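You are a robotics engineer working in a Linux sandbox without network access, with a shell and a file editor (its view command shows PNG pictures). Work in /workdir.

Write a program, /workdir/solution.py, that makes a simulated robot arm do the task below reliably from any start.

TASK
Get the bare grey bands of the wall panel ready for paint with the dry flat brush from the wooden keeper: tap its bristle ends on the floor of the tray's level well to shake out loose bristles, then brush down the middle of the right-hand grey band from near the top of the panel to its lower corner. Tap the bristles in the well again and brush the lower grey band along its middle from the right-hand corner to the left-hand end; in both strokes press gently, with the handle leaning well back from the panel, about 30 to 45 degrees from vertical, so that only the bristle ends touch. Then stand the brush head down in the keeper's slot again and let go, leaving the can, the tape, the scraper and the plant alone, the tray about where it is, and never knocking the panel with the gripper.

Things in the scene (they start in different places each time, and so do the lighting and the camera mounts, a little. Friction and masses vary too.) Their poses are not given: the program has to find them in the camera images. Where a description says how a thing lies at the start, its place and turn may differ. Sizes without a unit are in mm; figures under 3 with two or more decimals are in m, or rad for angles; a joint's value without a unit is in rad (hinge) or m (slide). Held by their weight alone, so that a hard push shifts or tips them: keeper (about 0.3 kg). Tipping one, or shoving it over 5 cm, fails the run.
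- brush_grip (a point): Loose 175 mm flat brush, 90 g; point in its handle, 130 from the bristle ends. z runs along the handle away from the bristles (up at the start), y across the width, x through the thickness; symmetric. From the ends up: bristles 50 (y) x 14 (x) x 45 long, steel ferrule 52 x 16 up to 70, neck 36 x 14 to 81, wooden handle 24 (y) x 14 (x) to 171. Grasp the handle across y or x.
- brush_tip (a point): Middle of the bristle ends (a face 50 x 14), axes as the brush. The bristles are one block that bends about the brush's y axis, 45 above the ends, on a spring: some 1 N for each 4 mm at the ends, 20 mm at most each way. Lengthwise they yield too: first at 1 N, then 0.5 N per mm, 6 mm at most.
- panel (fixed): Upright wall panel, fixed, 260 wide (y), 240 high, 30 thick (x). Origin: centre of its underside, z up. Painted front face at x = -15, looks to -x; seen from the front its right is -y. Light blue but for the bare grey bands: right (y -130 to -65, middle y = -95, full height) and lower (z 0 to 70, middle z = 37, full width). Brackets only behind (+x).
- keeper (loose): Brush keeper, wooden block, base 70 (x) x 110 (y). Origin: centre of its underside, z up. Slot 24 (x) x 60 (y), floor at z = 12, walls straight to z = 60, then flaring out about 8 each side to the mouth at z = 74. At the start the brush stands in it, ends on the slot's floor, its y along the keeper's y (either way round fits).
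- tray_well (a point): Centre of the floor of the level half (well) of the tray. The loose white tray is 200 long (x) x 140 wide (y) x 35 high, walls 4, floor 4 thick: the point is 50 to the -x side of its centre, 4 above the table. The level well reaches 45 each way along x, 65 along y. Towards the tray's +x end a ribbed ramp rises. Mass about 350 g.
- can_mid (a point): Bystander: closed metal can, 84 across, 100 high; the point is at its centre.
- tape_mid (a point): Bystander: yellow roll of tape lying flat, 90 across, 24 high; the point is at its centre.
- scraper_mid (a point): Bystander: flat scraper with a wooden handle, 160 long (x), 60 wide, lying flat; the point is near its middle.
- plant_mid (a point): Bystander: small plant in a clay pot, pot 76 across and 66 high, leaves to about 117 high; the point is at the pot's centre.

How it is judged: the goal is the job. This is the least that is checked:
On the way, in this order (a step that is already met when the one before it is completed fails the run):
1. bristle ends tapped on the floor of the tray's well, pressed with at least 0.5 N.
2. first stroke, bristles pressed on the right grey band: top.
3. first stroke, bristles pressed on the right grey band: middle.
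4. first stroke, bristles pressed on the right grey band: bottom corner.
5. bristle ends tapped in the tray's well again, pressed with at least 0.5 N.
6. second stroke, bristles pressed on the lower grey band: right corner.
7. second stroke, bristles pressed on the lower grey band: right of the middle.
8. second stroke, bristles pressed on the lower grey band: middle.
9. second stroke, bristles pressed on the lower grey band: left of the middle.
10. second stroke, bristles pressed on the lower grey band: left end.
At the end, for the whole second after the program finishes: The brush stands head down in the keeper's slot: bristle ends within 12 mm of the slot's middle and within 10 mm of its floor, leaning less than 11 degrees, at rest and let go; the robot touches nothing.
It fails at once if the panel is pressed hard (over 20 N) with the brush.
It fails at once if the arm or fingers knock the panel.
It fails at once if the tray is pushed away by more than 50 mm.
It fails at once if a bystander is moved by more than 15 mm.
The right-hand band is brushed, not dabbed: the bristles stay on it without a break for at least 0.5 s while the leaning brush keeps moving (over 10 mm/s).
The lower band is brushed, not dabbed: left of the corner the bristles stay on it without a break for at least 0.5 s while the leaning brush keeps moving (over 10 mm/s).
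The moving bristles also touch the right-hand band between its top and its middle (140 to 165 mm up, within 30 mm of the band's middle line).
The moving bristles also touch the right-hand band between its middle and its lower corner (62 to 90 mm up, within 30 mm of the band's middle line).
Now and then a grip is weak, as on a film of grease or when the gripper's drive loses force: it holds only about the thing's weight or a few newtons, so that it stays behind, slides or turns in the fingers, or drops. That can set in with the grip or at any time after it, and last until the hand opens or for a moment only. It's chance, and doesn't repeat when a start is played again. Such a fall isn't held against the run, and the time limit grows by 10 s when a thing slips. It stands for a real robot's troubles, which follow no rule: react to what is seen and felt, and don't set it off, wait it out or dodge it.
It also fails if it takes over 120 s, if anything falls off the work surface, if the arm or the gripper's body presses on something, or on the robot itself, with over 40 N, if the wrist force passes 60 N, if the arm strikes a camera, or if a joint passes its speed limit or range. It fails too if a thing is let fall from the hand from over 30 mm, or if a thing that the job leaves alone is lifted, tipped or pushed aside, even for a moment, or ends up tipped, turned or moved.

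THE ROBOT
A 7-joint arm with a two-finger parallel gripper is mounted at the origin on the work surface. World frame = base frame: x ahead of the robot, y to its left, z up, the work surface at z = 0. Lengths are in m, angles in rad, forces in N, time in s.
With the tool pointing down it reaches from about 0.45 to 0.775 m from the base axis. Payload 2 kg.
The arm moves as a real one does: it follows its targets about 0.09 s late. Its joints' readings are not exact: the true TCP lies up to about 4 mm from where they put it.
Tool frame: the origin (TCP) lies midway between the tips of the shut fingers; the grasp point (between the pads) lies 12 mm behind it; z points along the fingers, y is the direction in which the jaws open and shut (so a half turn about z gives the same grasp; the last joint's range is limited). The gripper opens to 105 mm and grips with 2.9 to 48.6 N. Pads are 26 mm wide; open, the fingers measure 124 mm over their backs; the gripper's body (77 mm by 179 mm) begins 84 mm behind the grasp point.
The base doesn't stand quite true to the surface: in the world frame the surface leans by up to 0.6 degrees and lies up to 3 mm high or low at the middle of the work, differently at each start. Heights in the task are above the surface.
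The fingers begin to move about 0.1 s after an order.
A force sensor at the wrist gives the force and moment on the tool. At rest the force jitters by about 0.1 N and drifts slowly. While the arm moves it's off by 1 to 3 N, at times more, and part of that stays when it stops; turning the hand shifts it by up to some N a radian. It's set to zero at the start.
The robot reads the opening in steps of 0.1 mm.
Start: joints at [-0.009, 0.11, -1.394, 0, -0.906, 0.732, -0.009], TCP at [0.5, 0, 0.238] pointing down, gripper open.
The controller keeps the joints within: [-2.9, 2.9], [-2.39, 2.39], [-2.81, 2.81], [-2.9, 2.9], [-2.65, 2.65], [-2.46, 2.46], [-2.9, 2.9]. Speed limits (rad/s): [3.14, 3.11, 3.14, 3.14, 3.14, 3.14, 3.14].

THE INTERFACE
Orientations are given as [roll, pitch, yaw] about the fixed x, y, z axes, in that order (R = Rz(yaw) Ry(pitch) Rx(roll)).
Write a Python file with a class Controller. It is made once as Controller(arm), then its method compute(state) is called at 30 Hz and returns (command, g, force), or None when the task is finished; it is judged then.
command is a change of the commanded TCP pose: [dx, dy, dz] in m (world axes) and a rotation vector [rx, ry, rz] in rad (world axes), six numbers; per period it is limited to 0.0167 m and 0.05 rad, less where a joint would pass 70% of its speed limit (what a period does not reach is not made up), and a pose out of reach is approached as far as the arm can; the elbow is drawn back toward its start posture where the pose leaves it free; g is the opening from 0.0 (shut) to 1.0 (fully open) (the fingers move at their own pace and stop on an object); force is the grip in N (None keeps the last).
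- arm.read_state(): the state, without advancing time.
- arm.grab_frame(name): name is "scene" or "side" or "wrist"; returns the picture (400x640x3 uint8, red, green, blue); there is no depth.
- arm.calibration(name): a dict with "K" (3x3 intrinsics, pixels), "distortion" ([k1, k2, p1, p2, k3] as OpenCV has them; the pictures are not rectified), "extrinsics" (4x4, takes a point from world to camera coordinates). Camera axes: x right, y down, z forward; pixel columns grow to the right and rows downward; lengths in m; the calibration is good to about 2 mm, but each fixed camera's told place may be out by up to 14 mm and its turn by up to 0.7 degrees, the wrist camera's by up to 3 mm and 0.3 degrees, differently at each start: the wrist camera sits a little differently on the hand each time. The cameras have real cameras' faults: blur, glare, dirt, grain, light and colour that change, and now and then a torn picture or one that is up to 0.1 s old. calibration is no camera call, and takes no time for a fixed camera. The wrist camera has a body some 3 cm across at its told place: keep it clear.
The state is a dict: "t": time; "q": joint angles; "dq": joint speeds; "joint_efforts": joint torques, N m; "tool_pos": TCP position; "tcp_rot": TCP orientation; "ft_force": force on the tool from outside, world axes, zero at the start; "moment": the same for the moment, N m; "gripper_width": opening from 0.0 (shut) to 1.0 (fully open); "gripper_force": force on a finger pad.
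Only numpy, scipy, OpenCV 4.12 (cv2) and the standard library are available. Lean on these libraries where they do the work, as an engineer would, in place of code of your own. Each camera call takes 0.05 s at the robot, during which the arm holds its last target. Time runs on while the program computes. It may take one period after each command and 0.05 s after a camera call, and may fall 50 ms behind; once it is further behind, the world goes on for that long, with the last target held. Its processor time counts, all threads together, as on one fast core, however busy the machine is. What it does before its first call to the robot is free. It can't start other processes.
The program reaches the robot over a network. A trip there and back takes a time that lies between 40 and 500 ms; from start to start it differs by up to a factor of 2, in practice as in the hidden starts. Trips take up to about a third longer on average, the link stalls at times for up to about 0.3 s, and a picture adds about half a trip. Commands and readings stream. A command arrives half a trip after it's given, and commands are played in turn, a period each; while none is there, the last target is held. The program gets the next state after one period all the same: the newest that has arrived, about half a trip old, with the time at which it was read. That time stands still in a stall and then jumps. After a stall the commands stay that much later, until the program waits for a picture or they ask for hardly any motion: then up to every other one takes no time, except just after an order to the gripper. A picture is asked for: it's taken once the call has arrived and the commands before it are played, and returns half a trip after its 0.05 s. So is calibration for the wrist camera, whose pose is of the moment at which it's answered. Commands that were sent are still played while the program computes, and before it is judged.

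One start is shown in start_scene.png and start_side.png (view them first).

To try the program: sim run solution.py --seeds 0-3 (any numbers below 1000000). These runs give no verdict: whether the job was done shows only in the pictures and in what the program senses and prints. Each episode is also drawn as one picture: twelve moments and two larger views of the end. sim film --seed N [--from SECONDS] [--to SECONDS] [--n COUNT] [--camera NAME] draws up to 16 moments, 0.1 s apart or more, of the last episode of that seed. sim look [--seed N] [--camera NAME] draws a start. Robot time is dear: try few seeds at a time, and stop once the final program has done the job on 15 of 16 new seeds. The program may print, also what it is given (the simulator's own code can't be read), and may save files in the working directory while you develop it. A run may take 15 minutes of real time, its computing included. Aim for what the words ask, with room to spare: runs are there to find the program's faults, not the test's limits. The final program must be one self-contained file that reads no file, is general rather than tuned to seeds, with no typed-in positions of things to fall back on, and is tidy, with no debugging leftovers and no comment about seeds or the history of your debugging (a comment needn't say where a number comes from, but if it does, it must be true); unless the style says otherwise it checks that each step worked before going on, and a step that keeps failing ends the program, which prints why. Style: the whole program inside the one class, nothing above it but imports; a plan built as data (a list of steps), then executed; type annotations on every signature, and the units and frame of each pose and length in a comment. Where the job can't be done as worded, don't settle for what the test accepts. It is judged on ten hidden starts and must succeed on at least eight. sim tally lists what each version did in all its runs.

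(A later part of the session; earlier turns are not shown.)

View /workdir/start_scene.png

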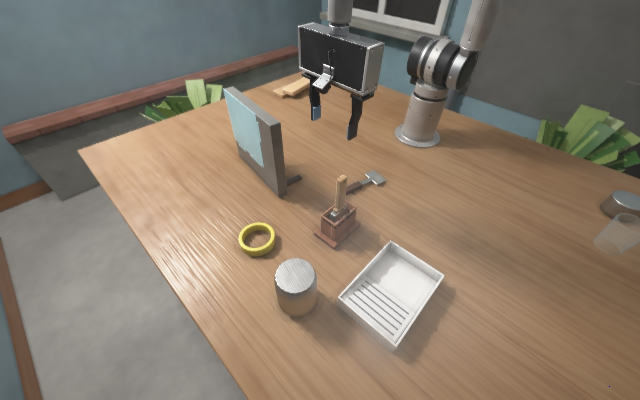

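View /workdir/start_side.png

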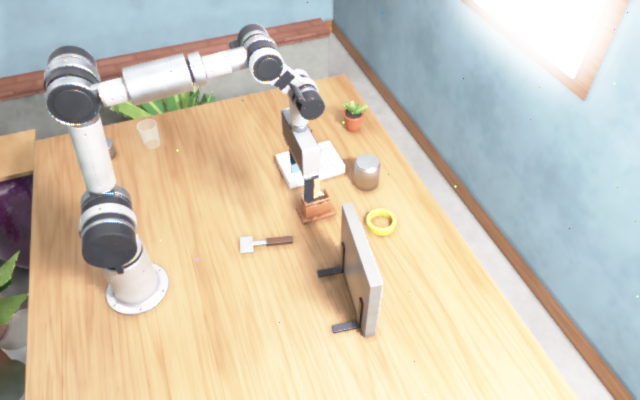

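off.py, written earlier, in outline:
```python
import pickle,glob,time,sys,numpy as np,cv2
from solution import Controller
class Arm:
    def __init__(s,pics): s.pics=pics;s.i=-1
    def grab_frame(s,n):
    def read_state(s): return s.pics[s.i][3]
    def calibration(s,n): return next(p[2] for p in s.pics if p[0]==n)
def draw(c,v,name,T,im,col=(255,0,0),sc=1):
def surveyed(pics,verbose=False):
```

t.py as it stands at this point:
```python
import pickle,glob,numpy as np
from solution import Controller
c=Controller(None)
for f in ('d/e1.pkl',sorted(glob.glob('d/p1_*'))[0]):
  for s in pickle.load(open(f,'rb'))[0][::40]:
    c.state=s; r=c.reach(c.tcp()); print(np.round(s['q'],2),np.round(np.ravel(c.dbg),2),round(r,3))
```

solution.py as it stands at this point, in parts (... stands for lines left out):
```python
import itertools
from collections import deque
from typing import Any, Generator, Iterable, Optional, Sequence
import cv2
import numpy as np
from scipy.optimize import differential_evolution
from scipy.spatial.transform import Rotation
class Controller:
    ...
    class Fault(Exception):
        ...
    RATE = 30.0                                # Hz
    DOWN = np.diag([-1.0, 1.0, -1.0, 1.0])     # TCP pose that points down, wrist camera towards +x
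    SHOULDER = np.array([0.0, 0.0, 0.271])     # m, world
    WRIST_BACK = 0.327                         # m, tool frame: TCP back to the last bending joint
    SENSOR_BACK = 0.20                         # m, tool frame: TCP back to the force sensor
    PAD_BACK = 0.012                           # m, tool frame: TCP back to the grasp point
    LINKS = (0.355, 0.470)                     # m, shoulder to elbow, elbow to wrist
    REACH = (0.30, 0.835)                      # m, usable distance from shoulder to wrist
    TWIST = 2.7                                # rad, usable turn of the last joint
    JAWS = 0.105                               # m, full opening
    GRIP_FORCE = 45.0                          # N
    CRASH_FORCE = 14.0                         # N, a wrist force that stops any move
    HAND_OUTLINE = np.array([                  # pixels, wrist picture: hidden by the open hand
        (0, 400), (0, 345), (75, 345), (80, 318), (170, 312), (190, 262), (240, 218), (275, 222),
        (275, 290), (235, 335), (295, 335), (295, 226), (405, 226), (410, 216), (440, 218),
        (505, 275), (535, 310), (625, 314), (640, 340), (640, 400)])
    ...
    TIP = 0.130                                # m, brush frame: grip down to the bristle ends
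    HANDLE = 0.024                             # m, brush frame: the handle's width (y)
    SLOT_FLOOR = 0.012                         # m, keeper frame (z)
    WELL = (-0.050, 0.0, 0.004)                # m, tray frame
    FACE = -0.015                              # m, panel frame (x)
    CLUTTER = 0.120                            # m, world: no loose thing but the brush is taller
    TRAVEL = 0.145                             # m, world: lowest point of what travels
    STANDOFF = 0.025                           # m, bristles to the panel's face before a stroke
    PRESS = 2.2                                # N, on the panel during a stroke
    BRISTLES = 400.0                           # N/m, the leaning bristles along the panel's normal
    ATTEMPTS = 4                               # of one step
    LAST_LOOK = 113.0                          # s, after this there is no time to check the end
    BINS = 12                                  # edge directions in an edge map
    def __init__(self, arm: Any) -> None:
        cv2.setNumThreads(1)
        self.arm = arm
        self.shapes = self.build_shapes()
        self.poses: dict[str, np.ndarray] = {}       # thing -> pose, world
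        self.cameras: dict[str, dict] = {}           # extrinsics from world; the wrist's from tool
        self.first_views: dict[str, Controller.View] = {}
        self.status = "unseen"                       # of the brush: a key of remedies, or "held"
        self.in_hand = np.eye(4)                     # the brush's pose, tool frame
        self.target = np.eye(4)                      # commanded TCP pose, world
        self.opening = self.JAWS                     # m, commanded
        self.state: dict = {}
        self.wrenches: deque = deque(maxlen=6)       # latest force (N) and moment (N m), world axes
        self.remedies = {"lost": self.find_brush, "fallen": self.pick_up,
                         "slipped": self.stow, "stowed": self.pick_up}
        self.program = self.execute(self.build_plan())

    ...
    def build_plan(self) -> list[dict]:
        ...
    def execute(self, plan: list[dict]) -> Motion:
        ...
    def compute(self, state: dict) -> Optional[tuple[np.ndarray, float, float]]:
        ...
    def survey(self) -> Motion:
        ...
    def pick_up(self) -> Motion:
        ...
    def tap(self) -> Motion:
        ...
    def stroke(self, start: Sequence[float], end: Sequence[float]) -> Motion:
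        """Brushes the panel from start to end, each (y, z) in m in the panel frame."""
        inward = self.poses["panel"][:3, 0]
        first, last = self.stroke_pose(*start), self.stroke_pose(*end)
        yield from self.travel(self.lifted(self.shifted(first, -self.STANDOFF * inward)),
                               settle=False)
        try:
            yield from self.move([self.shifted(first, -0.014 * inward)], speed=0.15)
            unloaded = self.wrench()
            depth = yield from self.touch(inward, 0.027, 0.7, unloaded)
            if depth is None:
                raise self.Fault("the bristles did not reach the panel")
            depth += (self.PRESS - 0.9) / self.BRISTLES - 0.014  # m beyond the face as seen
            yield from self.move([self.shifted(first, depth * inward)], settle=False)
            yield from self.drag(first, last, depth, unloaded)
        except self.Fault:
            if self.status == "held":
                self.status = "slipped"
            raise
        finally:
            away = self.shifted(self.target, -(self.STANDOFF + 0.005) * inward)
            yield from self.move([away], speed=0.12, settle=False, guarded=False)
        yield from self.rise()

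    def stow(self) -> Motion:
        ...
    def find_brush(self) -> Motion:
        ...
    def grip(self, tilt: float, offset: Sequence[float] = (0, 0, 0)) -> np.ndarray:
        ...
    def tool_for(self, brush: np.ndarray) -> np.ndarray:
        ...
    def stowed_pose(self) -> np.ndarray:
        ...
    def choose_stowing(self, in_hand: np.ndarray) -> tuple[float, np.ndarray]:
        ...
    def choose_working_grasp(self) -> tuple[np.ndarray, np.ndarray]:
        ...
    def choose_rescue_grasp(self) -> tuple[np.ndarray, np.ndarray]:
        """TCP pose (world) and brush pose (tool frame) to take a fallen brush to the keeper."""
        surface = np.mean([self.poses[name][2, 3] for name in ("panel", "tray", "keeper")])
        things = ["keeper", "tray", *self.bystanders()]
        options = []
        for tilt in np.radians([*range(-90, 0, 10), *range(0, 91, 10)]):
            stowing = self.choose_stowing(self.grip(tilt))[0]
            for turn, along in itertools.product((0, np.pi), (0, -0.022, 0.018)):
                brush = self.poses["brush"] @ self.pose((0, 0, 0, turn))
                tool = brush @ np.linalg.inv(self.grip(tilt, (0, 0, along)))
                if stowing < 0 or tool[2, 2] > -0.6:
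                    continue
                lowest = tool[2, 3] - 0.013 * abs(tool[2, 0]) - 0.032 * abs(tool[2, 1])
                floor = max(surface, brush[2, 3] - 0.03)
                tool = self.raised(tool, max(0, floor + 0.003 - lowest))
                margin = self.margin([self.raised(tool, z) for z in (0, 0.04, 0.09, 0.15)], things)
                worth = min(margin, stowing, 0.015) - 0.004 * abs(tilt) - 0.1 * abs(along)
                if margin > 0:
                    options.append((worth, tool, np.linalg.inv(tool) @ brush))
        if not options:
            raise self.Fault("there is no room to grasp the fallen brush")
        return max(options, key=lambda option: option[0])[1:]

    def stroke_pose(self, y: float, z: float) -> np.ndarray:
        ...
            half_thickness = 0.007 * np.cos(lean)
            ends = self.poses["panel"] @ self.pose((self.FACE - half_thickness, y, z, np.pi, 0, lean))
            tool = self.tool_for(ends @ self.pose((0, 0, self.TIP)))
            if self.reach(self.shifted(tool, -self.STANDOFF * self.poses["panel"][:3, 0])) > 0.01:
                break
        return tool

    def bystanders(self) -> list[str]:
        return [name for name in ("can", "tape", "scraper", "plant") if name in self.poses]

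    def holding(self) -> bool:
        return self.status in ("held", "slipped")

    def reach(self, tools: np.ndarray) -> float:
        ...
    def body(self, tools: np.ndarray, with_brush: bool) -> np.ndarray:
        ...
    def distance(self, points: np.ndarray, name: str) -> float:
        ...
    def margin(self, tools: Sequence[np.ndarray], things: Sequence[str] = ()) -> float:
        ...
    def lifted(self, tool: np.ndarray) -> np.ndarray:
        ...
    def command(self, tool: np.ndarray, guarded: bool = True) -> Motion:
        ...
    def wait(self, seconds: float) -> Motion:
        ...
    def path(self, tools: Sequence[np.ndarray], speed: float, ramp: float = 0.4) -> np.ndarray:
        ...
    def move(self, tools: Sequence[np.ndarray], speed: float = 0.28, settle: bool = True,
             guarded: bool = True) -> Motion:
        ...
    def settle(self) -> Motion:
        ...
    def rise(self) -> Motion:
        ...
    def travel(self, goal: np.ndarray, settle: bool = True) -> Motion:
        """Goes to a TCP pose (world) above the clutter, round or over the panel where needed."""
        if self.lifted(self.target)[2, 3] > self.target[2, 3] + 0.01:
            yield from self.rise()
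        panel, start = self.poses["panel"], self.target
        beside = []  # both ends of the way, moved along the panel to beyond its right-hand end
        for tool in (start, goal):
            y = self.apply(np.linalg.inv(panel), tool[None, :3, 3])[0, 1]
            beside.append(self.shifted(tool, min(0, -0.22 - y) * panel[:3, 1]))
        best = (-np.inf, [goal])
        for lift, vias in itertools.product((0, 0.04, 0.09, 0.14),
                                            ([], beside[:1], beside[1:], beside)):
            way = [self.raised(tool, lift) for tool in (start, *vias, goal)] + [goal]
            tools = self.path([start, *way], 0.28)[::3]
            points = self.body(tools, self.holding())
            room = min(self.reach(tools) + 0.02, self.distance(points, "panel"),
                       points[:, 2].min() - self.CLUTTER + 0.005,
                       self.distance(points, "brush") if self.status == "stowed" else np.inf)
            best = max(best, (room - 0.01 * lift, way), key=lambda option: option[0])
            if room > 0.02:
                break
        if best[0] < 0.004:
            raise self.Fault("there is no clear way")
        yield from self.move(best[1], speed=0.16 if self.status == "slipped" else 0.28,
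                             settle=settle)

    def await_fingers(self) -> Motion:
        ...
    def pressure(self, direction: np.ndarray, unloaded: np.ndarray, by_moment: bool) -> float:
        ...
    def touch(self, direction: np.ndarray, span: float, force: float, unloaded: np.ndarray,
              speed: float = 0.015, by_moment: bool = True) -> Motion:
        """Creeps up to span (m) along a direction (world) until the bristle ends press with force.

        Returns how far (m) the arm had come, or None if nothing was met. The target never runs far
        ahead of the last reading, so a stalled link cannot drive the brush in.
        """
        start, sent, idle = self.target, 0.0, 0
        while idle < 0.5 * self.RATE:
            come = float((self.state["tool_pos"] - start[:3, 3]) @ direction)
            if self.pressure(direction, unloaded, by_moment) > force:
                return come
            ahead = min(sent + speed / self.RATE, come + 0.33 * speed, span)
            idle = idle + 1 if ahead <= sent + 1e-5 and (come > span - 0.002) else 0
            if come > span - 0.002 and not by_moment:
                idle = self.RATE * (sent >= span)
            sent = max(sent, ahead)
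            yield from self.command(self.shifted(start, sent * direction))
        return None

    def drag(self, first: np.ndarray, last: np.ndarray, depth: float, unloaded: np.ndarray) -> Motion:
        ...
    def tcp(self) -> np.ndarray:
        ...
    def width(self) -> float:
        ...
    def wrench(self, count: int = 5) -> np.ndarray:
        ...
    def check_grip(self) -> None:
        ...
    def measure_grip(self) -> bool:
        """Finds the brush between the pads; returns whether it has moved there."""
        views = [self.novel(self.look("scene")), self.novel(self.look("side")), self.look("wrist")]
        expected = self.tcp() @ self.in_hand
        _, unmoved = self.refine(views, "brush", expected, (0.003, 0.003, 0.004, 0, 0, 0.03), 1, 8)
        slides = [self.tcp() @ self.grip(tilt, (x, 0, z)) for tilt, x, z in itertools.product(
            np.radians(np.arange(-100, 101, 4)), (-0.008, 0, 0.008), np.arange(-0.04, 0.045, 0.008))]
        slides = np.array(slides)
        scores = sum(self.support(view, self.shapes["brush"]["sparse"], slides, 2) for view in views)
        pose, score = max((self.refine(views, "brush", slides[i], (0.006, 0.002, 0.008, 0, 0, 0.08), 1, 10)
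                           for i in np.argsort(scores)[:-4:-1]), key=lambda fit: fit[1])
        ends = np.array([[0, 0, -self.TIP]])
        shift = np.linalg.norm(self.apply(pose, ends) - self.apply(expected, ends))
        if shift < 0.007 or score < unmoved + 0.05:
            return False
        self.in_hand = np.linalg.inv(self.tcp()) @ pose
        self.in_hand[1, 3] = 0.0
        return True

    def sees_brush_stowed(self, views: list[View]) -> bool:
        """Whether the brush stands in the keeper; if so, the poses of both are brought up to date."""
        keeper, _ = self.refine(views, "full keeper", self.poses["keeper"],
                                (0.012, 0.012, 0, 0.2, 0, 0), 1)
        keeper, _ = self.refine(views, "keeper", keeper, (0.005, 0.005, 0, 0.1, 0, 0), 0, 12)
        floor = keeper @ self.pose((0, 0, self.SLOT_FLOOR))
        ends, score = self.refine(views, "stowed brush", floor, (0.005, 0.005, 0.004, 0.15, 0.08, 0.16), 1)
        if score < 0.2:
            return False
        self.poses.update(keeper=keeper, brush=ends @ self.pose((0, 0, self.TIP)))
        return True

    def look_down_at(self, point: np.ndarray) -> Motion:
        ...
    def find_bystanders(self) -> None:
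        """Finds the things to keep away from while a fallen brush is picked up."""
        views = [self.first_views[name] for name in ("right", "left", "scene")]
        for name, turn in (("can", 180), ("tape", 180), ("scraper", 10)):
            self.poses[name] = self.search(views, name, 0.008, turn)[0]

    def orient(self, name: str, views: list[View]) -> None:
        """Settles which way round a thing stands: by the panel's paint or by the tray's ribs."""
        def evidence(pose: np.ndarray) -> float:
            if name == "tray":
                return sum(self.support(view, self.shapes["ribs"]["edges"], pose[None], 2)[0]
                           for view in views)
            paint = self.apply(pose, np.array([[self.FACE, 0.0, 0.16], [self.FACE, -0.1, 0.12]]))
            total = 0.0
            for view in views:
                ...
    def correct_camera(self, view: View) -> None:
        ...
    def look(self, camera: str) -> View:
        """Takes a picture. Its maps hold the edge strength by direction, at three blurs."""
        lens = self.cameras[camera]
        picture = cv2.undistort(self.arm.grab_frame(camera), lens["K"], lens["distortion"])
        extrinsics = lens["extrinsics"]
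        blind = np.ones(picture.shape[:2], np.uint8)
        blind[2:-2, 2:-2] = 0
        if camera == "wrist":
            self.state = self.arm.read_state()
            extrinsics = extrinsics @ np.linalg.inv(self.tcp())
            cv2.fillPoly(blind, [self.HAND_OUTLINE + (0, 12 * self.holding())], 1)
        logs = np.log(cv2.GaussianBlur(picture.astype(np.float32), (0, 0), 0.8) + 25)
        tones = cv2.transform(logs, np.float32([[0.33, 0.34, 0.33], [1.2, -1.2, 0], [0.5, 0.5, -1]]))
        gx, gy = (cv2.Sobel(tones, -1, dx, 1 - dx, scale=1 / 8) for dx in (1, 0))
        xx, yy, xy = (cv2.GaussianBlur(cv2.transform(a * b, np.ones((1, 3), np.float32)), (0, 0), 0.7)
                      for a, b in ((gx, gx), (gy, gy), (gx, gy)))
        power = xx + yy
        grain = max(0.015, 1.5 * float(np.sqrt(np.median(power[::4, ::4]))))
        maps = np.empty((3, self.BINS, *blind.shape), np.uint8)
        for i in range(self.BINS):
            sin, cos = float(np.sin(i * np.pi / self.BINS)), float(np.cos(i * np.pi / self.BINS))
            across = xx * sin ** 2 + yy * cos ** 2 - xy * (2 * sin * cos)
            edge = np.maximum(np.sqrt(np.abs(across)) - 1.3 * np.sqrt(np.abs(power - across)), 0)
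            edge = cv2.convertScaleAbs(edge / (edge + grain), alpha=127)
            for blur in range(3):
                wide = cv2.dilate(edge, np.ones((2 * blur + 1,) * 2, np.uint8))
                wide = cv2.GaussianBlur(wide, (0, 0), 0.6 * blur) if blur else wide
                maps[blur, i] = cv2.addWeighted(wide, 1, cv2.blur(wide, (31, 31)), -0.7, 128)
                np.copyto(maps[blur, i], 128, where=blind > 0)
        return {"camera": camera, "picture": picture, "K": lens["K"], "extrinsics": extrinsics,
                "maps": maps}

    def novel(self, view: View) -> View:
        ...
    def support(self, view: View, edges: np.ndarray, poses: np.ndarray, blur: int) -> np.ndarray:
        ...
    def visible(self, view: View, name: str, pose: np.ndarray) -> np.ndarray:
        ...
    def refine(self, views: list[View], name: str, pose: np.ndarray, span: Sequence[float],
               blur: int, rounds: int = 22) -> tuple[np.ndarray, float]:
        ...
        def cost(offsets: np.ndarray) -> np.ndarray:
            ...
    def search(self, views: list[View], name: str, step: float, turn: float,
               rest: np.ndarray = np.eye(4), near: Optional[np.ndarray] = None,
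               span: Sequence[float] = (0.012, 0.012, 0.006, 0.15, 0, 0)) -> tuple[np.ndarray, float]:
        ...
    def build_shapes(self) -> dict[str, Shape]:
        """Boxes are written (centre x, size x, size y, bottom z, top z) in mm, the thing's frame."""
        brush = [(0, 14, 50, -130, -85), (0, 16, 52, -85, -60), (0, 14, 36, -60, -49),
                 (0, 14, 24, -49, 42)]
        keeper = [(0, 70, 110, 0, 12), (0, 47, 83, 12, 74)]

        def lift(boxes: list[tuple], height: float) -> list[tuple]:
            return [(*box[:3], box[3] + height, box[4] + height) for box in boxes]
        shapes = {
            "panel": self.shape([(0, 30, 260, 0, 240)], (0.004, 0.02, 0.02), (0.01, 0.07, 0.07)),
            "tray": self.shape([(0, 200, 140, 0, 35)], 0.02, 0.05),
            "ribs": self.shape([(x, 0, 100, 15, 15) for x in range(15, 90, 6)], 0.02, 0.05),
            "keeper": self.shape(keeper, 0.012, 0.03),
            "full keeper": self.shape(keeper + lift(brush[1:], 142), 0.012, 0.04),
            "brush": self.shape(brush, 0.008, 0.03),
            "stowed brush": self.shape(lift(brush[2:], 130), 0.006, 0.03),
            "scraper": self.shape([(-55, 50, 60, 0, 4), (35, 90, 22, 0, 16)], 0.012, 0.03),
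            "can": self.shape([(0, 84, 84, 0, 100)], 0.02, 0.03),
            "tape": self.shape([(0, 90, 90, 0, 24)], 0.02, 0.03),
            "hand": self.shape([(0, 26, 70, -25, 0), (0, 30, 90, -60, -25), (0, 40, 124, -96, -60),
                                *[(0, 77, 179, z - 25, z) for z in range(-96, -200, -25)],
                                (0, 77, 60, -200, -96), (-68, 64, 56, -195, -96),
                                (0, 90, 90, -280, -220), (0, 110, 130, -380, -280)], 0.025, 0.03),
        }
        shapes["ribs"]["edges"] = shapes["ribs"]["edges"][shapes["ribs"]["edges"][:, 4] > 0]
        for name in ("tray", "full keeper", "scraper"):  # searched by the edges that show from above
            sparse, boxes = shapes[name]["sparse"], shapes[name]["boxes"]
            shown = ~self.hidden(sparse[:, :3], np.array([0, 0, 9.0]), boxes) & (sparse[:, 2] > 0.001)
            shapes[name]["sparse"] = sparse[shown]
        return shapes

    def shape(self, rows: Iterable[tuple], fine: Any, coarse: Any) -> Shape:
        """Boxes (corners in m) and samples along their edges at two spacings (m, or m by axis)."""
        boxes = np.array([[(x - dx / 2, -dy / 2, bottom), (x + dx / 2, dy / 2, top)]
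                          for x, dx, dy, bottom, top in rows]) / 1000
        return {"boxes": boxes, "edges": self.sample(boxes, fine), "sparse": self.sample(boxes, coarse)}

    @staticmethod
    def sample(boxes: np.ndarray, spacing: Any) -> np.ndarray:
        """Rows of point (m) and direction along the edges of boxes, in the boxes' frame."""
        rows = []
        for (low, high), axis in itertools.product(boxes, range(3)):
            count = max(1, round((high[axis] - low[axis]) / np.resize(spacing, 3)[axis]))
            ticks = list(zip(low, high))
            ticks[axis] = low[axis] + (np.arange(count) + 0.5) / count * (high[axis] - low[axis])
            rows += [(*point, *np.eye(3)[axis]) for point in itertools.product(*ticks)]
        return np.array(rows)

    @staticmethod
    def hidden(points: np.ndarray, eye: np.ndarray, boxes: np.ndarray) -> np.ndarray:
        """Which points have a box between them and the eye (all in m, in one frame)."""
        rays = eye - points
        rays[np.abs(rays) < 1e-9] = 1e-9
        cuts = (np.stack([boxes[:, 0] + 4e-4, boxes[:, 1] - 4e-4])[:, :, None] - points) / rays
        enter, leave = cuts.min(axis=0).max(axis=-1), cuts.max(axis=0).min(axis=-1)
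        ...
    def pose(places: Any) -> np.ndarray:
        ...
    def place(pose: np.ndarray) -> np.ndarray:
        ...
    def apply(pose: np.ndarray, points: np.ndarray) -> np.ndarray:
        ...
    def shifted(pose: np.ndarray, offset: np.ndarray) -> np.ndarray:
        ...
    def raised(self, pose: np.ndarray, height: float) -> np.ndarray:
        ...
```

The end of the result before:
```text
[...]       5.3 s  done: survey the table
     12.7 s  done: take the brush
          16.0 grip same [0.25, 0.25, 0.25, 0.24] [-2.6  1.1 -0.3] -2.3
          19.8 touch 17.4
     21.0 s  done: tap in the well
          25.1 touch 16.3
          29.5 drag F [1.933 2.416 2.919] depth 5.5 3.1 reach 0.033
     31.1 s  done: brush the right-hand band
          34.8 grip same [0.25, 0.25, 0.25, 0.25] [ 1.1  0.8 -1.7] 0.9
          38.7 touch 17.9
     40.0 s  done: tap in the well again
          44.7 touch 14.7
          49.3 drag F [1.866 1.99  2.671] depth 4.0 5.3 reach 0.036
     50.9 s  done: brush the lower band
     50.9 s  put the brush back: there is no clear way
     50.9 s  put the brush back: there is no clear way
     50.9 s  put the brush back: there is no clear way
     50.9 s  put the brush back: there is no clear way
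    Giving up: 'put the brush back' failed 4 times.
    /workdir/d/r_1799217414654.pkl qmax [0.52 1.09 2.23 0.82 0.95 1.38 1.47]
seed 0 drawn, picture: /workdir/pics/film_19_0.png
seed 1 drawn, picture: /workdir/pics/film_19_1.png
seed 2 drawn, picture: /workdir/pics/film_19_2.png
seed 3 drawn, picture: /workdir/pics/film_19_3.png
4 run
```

```bash
cd /workdir; cat > rep.py <<'E'
import pickle,glob,sys,numpy as np,cv2
from solution import Controller
from off import draw
np.set_printoptions(precision=3,suppress=True,linewidth=200)
class A:
    def grab_frame(s,n): return s.p['im']
    def read_state(s): return s.p['st']
def load(f):
    D=pickle.load(open(f,'rb')); c=Controller(A()); c.cameras=dict(D['cams']); c.poses=dict(D['poses'])
    def view(i):
        p=D['pics'][i]; c.arm.p=p; c.state=p['st']; c.status=p['status']; c.in_hand=p['in_hand']; return c.look(p['n'])
    c.first_views={k:view(i) for i,k in enumerate(('right','left','scene','side'))}
    return D,c,view
def crop(c,v,name,Ts,r=45,sc=4,ctr=(0,0,-.04)):
    p=v['K']@c.apply(v['extrinsics']@Ts[0],np.array([ctr]))[0]; u,w=(p[:2]/p[2]).astype(int)
    im=cv2.resize(v['picture'],None,fx=sc,fy=sc,interpolation=cv2.INTER_CUBIC)
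    for T,col in zip(Ts,((0,255,0),(255,0,0))): draw(c,v,name,T,im,col,sc)
    return cv2.getRectSubPix(im,(2*r*sc,2*r*sc),(float(np.clip(u,0,639)*sc),float(np.clip(w,0,399)*sc)))
def grips(fs):
    tiles=[]
    for f in fs:
        D,c,view=load(f)
        for i,p in enumerate(D['pics']):
            if p['n']=='scene' and p['status'] in('held','slipped'):
                V=[view(i+k) for k in range(3)]; b=max([r for r in D['rl'] if r[0]==i+3],key=lambda r:r[3])
                tiles.append(np.hstack([crop(c,v,'brush',[c.tcp()@c.in_hand,b[2]],53,3) for v in V]))
    if len(tiles)%2: tiles.append(tiles[0]*0)
    cv2.imwrite('m.png',np.vstack([np.hstack(tiles[i:i+2]) for i in range(0,len(tiles),2)])[...,::-1])
if __name__=='__main__': grips(sys.argv[1:])
E
python3 rep.py d/r_*.pkl; cat > t.py <<'E'
from rep import *
for f in ('d/r_1799217409886.pkl','d/r_1799217414654.pkl'):
    D,c,view=load(f); view(len(D['pics'])-1); c.state=D['log'][-1]; c.target=D['log'][-1]['target']
    print(c.reach(c.target),c.place(c.target@c.DOWN),c.state['q'],c.distance(c.body(c.target,True),'panel'))
E
python3 t.py
```

View /workdir/m.png

```text
-0.020195532859217047 [ 0.777 -0.257  0.24   0.108 -0.    -0.052] [-0.336  1.115 -0.161  0.024 -0.385  1.43  -0.438] 0.02511554829022268
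-0.018182316610449334 [ 0.733 -0.378  0.242 -0.007  0.    -0.087] [-0.501  1.087 -0.187  0.045 -0.408  1.376 -0.485] 0.02468583701966255
```

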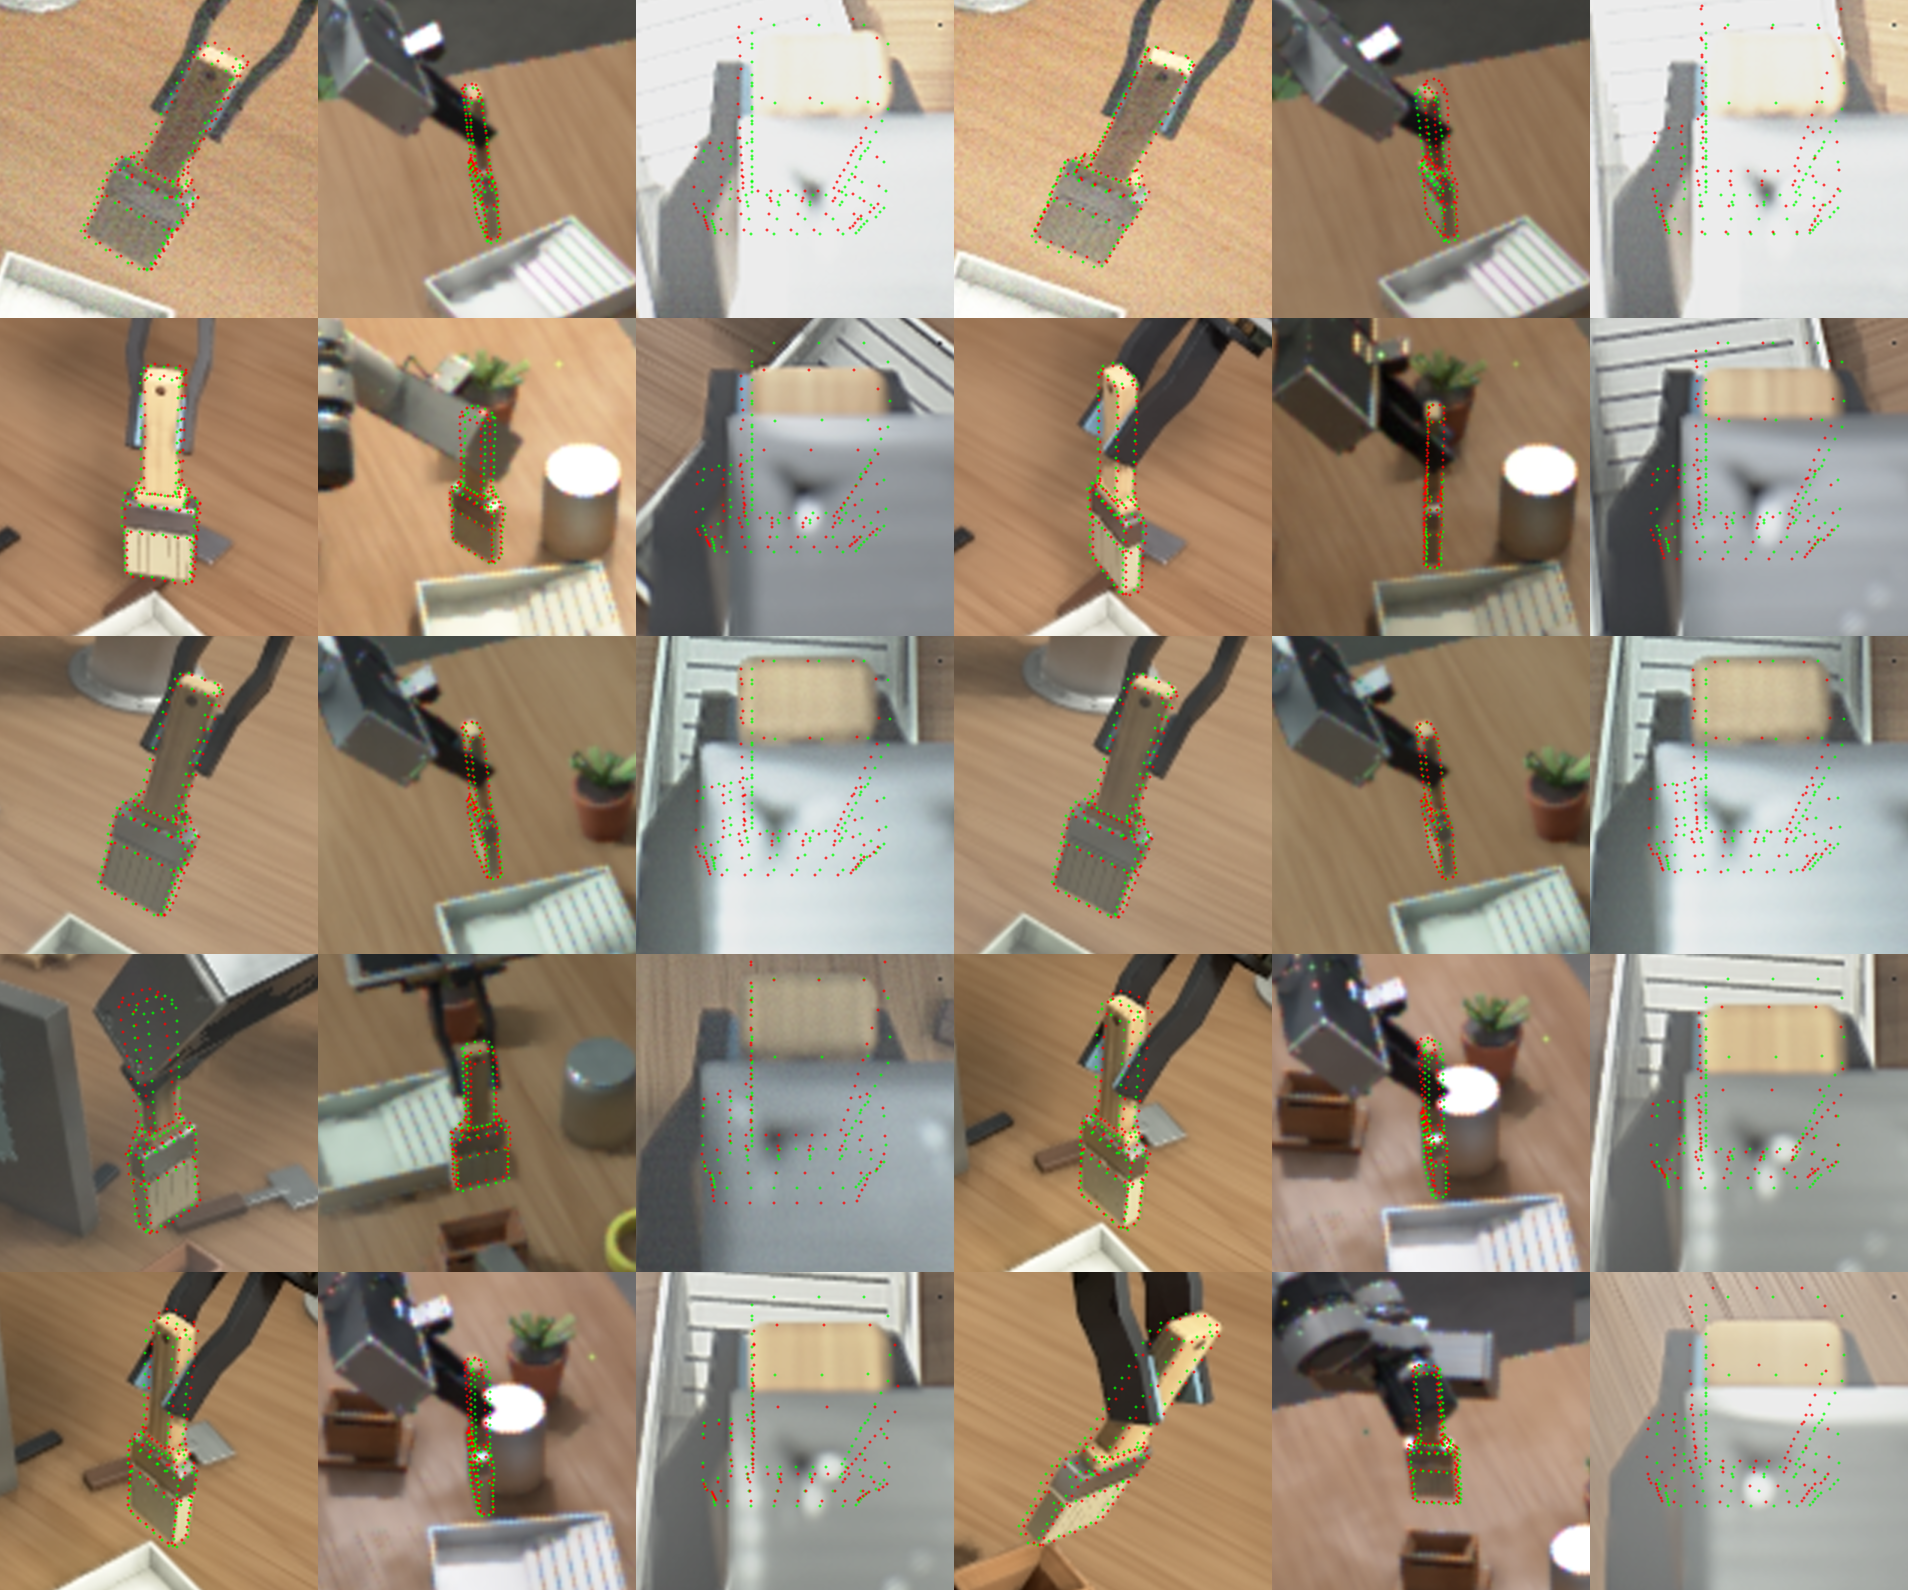

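```bash
cd /workdir; cat > t.py <<'E'
from rep import *
out=[]
for f,ctrs in ((sorted(glob.glob('d/r_*'))[3],[(.5,.03,.005),(.8,.15,.05)]),(sorted(glob.glob('d/r_*'))[2],[(.48,.05,.005),(.8,.05,.024)])):
    D,c,view=load(f)
    for (x,y,z),k in zip(ctrs,('right','scene')):
        v=c.first_views[k]; s=.0005 if k=='right' else .001
        g=np.mgrid[-300:300,-300:300].reshape(2,-1).T*s
        P=np.c_[x-g[:,0],y-g[:,1],np.full(len(g),z)]; p=c.apply(v['extrinsics'],P)@v['K'].T; p=(p[:,:2]/p[:,2:]).astype(np.float32).reshape(600,600,2)
        out.append(cv2.remap(v['picture'],p,None,cv2.INTER_CUBIC))
cv2.imwrite('m.png',np.vstack([np.hstack(out[:2]),np.hstack(out[2:])])[...,::-1])
E
python3 t.py
```

View /workdir/m.png

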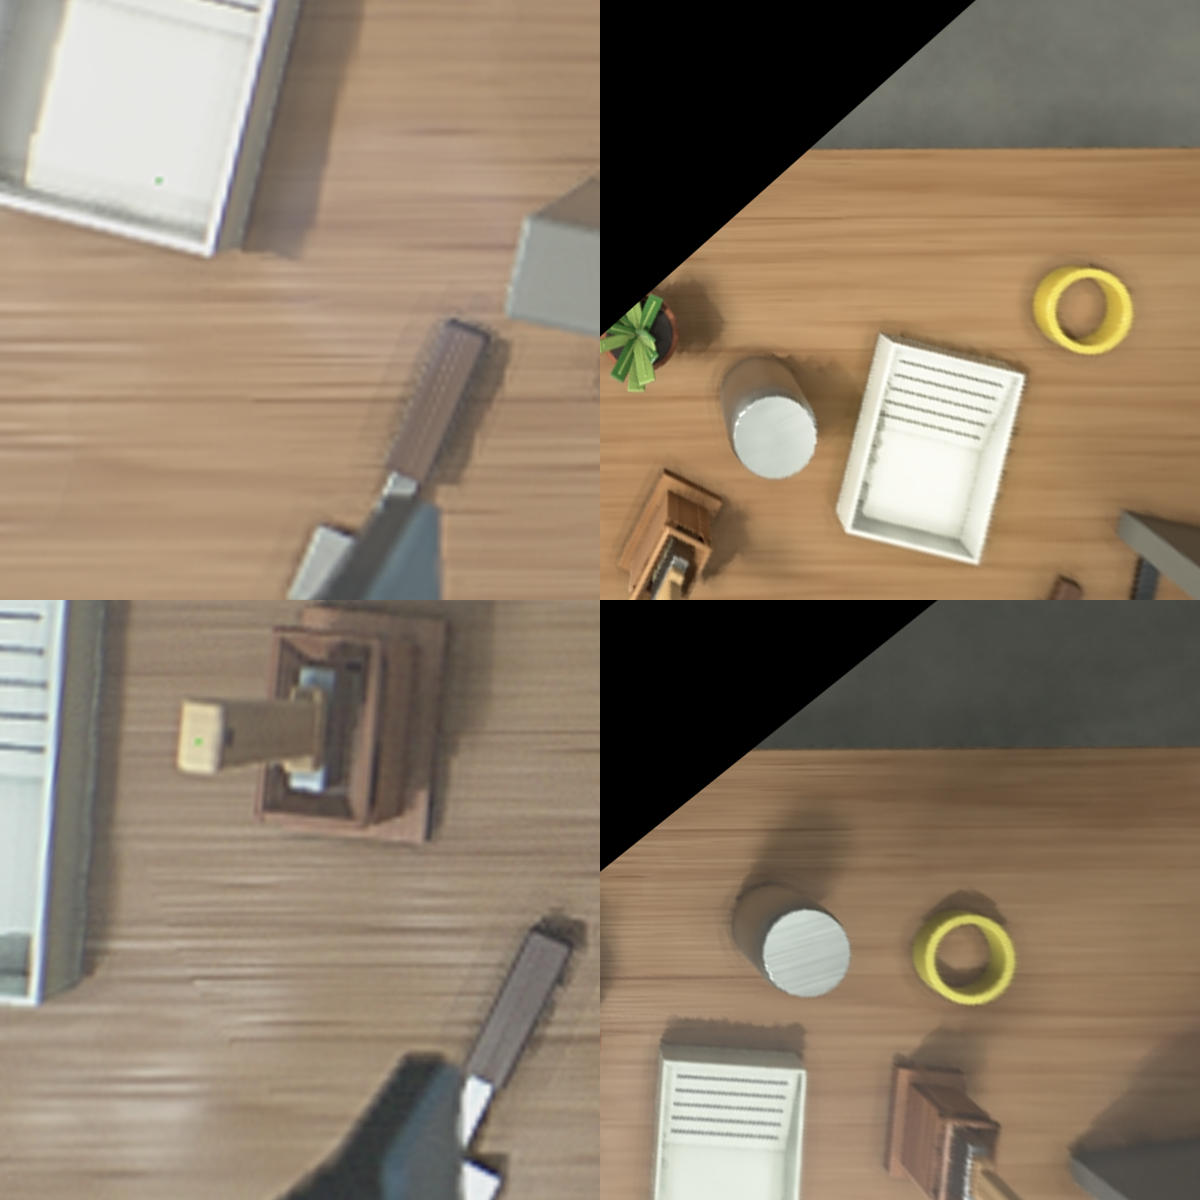

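```bash
cd /workdir; python3 - <<'E'
s=open('solution.py').read()
def rep(a,b):
    global s
    assert s.count(a)==1,a
    s=s.replace(a,b)
def between(a,b,new):
    global s
    i=s.index(a); j=s.index(b,i); s=s[:i]+new+s[j:]
rep('''            yield from self.move([away], speed=0.12, settle=False, guarded=False)
        yield from self.rise()
''','''            back = self.shifted(self.lifted(away), self.along_panel(away, start[0]))
            yield from self.move([away, self.raised(away, 0.035), back], speed=0.18, settle=False,
                                 guarded=False)
''')
between("        panel, start = self.poses","        best = (-np.inf",'''        start = self.target
        beside = [self.shifted(tool, self.along_panel(tool, -0.22))  # beyond the right-hand end
                  for tool in (start, goal)]
''')
rep('''    def bystanders(self)''','''    def along_panel(self, tool: np.ndarray, y: float) -> np.ndarray:
        """The shift (m, world) that takes a TCP pose (world) rightwards to y (m, panel frame)."""
        panel = self.poses["panel"]
        return min(0, y - (np.linalg.inv(panel) @ tool)[1, 3]) * panel[:3, 1]

    def bystanders(self)''')
between("        start, sent, idle = ","    def drag(",'''        start, sent, deadline = self.target, 0.0, self.state["t"] + 2 * span / speed + 2
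        while self.state["t"] < deadline:
            come = float((self.state["tool_pos"] - start[:3, 3]) @ direction)
            if self.pressure(direction, unloaded, by_moment) > force:
                return come
            if come > span - 0.002:
                break
            sent = max(sent, min(sent + speed / self.RATE, come + 0.33 * speed, span))
            yield from self.command(self.shifted(start, sent * direction))
        return None

''')
between('        views = [self.novel(self.look("scene")), self','    def sees_brush_stowed','''        views = [self.novel(self.look(camera)) for camera in ("scene", "side")]
        self.state = self.arm.read_state()
        tool = self.tcp()
        expected = tool @ self.in_hand
        _, unmoved = self.refine(views, "brush", expected, (0.003, 0.003, 0.004, 0, 0, 0.02), 1, 8)
        scores = sum(self.support(view, self.shapes["brush"]["sparse"], tool @ self.slides, 2)
                     for view in views)
        pose, score = max((self.refine(views, "brush", tool @ self.slides[i],
                                       (0.004, 0.003, 0.006, 0, 0, 0.06), 1, 10)
                           for i in np.argsort(scores)[:-5:-1]), key=lambda fit: fit[1])
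        ends = np.array([[0, 0, -self.TIP]])
        shift = np.linalg.norm(self.apply(pose, ends) - self.apply(expected, ends))
        if shift < 0.007 or score < unmoved + 0.05:
            return False
        self.in_hand = np.linalg.inv(tool) @ pose
        self.in_hand[1, 3] = 0.0
        return True

''')
rep('''        self.target = np.eye(4)   ''','''        self.slides = np.array([                     # poses it can slip to, tool frame
            self.grip(tilt, (x, 0, z)) for tilt, x, z in itertools.product(
                np.radians(np.arange(-100, 101, 4)), np.arange(-2, 3) * 0.006, np.arange(-5, 7) * 0.008)])
        self.target = np.eye(4)   ''')
rep("[self.HAND_OUTLINE + (0, 12 * self.holding())]","[self.HAND_OUTLINE]")
rep('''            self.poses[name] = self.search(views, name, 0.008, turn)[0]
''','''            self.poses[name] = self.search(views, name, 0.008, turn)[0]
        spots = np.mgrid[0.3:0.92:0.005, -0.55:0.55:0.005, 0.095:0.1].reshape(3, -1).T  # m, world
        leafy = np.zeros(len(spots))
        for view in self.first_views.values():
            green = cv2.inRange(cv2.cvtColor(view["picture"], cv2.COLOR_RGB2HSV),
                                (33, 70, 25), (75, 255, 255))
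            pixels = np.float32(self.apply(view["extrinsics"], spots) @ view["K"].T)
            leafy += cv2.remap(green, (pixels[:, :2] / pixels[:, 2:])[None], None, cv2.INTER_NEAREST)[0]
        if leafy.any():
            self.poses["plant"] = self.pose((*np.median(spots[leafy == leafy.max(), :2], axis=0), 0))
''')
between('            "scraper": self.shape(','        shapes["ribs"]["edges"] =','''            "tray walls": self.shape([(-98, 4, 140, 0, 35), (98, 4, 140, 0, 35), (0, 200, 4, 0, 35, -68),
                                      (0, 200, 4, 0, 35, 68), (0, 200, 140, 0, 4),
                                      (65, 70, 140, 0, 12), (80, 40, 140, 0, 22)], 0.05, 0.05),
            "scraper": self.shape([(-62, 36, 60, 0, 3), (-25, 38, 14, 0, 5), (37, 86, 22, 0, 14)],
                                  0.012, 0.03),
            "can": self.cylinder(84, 100),
            "tape": self.cylinder(90, 24),
            "plant": self.cylinder(120, 120),
            "fingers": self.shape([(0, 26, 66, -25, 0), (0, 28, 90, -60, -25)], 0.008, 0.008),
            "hand": self.shape([(0, 40, 124, -96, -60), (-68, 64, 56, -195, -96),
                                *[(0, 77, 179, z - 25, z) for z in range(-96, -200, -25)],
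                                (0, 77, 60, -200, -96), (0, 90, 90, -280, -220),
                                (0, 110, 130, -380, -280)], 0.025, 0.025),
        }
        shapes["hand"]["edges"] = np.vstack([shapes["hand"]["edges"], shapes["fingers"]["edges"]])
''')
between('        boxes = np.array([[(x - dx','    @staticmethod\n    def sample','''        padded = [(*row, 0)[:6] for row in rows]
        boxes = np.array([[(x - dx / 2, y - dy / 2, bottom), (x + dx / 2, y + dy / 2, top)]
                          for x, dx, dy, bottom, top, y in padded]) / 1000
        return {"boxes": boxes, "edges": self.sample(boxes, fine), "sparse": self.sample(boxes, coarse)}

    def cylinder(self, across: float, height: float) -> Shape:
        """An upright cylinder (mm): boxes that cover it and samples along its rim."""
        cover = self.shape([(0, a * across, b * across, 0, height)
                            for a, b in ((1, 0.6), (0.6, 1), (0.8, 0.8))], 1.0, 1.0)
        rim = np.array([(across / 2000 * np.cos(a), across / 2000 * np.sin(a), height / 1000,
                         -np.sin(a), np.cos(a), 0) for a in np.arange(24) * np.pi / 12])
        return {"boxes": cover["boxes"], "edges": rim, "sparse": rim}

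''')
rep("(centre x, size x, size y, bottom z, top z) in mm, the thing's frame.","(centre x, size x, size y, bottom, top[, centre y]): mm, own frame.")
rep('''things = ["keeper", "tray", *self.bystanders()]''','''self.poses["tray walls"] = self.poses["tray"]
        things = ["keeper", "tray walls", *self.bystanders()]''')
open('solution.py','w').write(s)
E
cat > t.py <<'E'
from off import *
rows=[]
for f in sorted(glob.glob('d/p2_*')):
    c=surveyed(pickle.load(open(f,'rb'))[1]); t=time.process_time(); c.find_bystanders(); print(time.process_time()-t,{k:c.poses[k][:2,3] for k in c.bystanders()})
    v=c.first_views['scene'];im=v['picture'].copy()
    for n in c.bystanders(): draw(c,v,n,c.poses[n],im)
    rows.append(im[120:,150:550])
cv2.imwrite('m.png',np.vstack([np.hstack(rows[:5]),np.hstack(rows[5:])])[...,::-1])
E
OMP_NUM_THREADS=1 python3 t.py
```

View /workdir/m.png

```text
2.301712857 {'can': array([0.737, 0.176]), 'tape': array([ 0.731, -0.065]), 'scraper': array([0.504, 0.12 ]), 'plant': array([0.715, 0.34 ])}
1.7384089619999994 {'can': array([0.687, 0.284]), 'tape': array([ 0.78 , -0.062]), 'scraper': array([ 0.514, -0.143]), 'plant': array([0.755, 0.415])}
2.064710798 {'can': array([0.747, 0.184]), 'tape': array([0.718, 0.157]), 'scraper': array([ 0.473, -0.02 ]), 'plant': array([0.715, 0.385])}
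2.266068702000002 {'can': array([0.774, 0.125]), 'tape': array([ 0.777, -0.016]), 'scraper': array([ 0.496, -0.261]), 'plant': array([0.708, 0.37 ])}
1.992603312 {'can': array([0.788, 0.016]), 'tape': array([ 0.769, -0.036]), 'scraper': array([0.663, 0.146]), 'plant': array([0.705, 0.355])}
2.253650172999997 {'can': array([0.765, 0.195]), 'tape': array([ 0.795, -0.064]), 'scraper': array([0.51, 0.26]), 'plant': array([0.688, 0.355])}
2.409534950000001 {'can': array([0.747, 0.223]), 'tape': array([ 0.776, -0.063]), 'scraper': array([ 0.552, -0.271]), 'plant': array([0.755, 0.39 ])}
1.9426078930000017 {'can': array([0.728, 0.174]), 'tape': array([ 0.747, -0.032]), 'scraper': array([0.531, 0.385]), 'plant': array([0.758, 0.47 ])}
2.1153976929999985 {'can': array([0.718, 0.19 ]), 'tape': array([ 0.746, -0.018]), 'scraper': array([0.474, 0.288]), 'plant': array([0.742, 0.35 ])}
2.0051951940000023 {'can': array([0.711, 0.219]), 'tape': array([ 0.814, -0.051]), 'scraper': array([ 0.468, -0.29 ]), 'plant': array([0.83, 0.41])}
```

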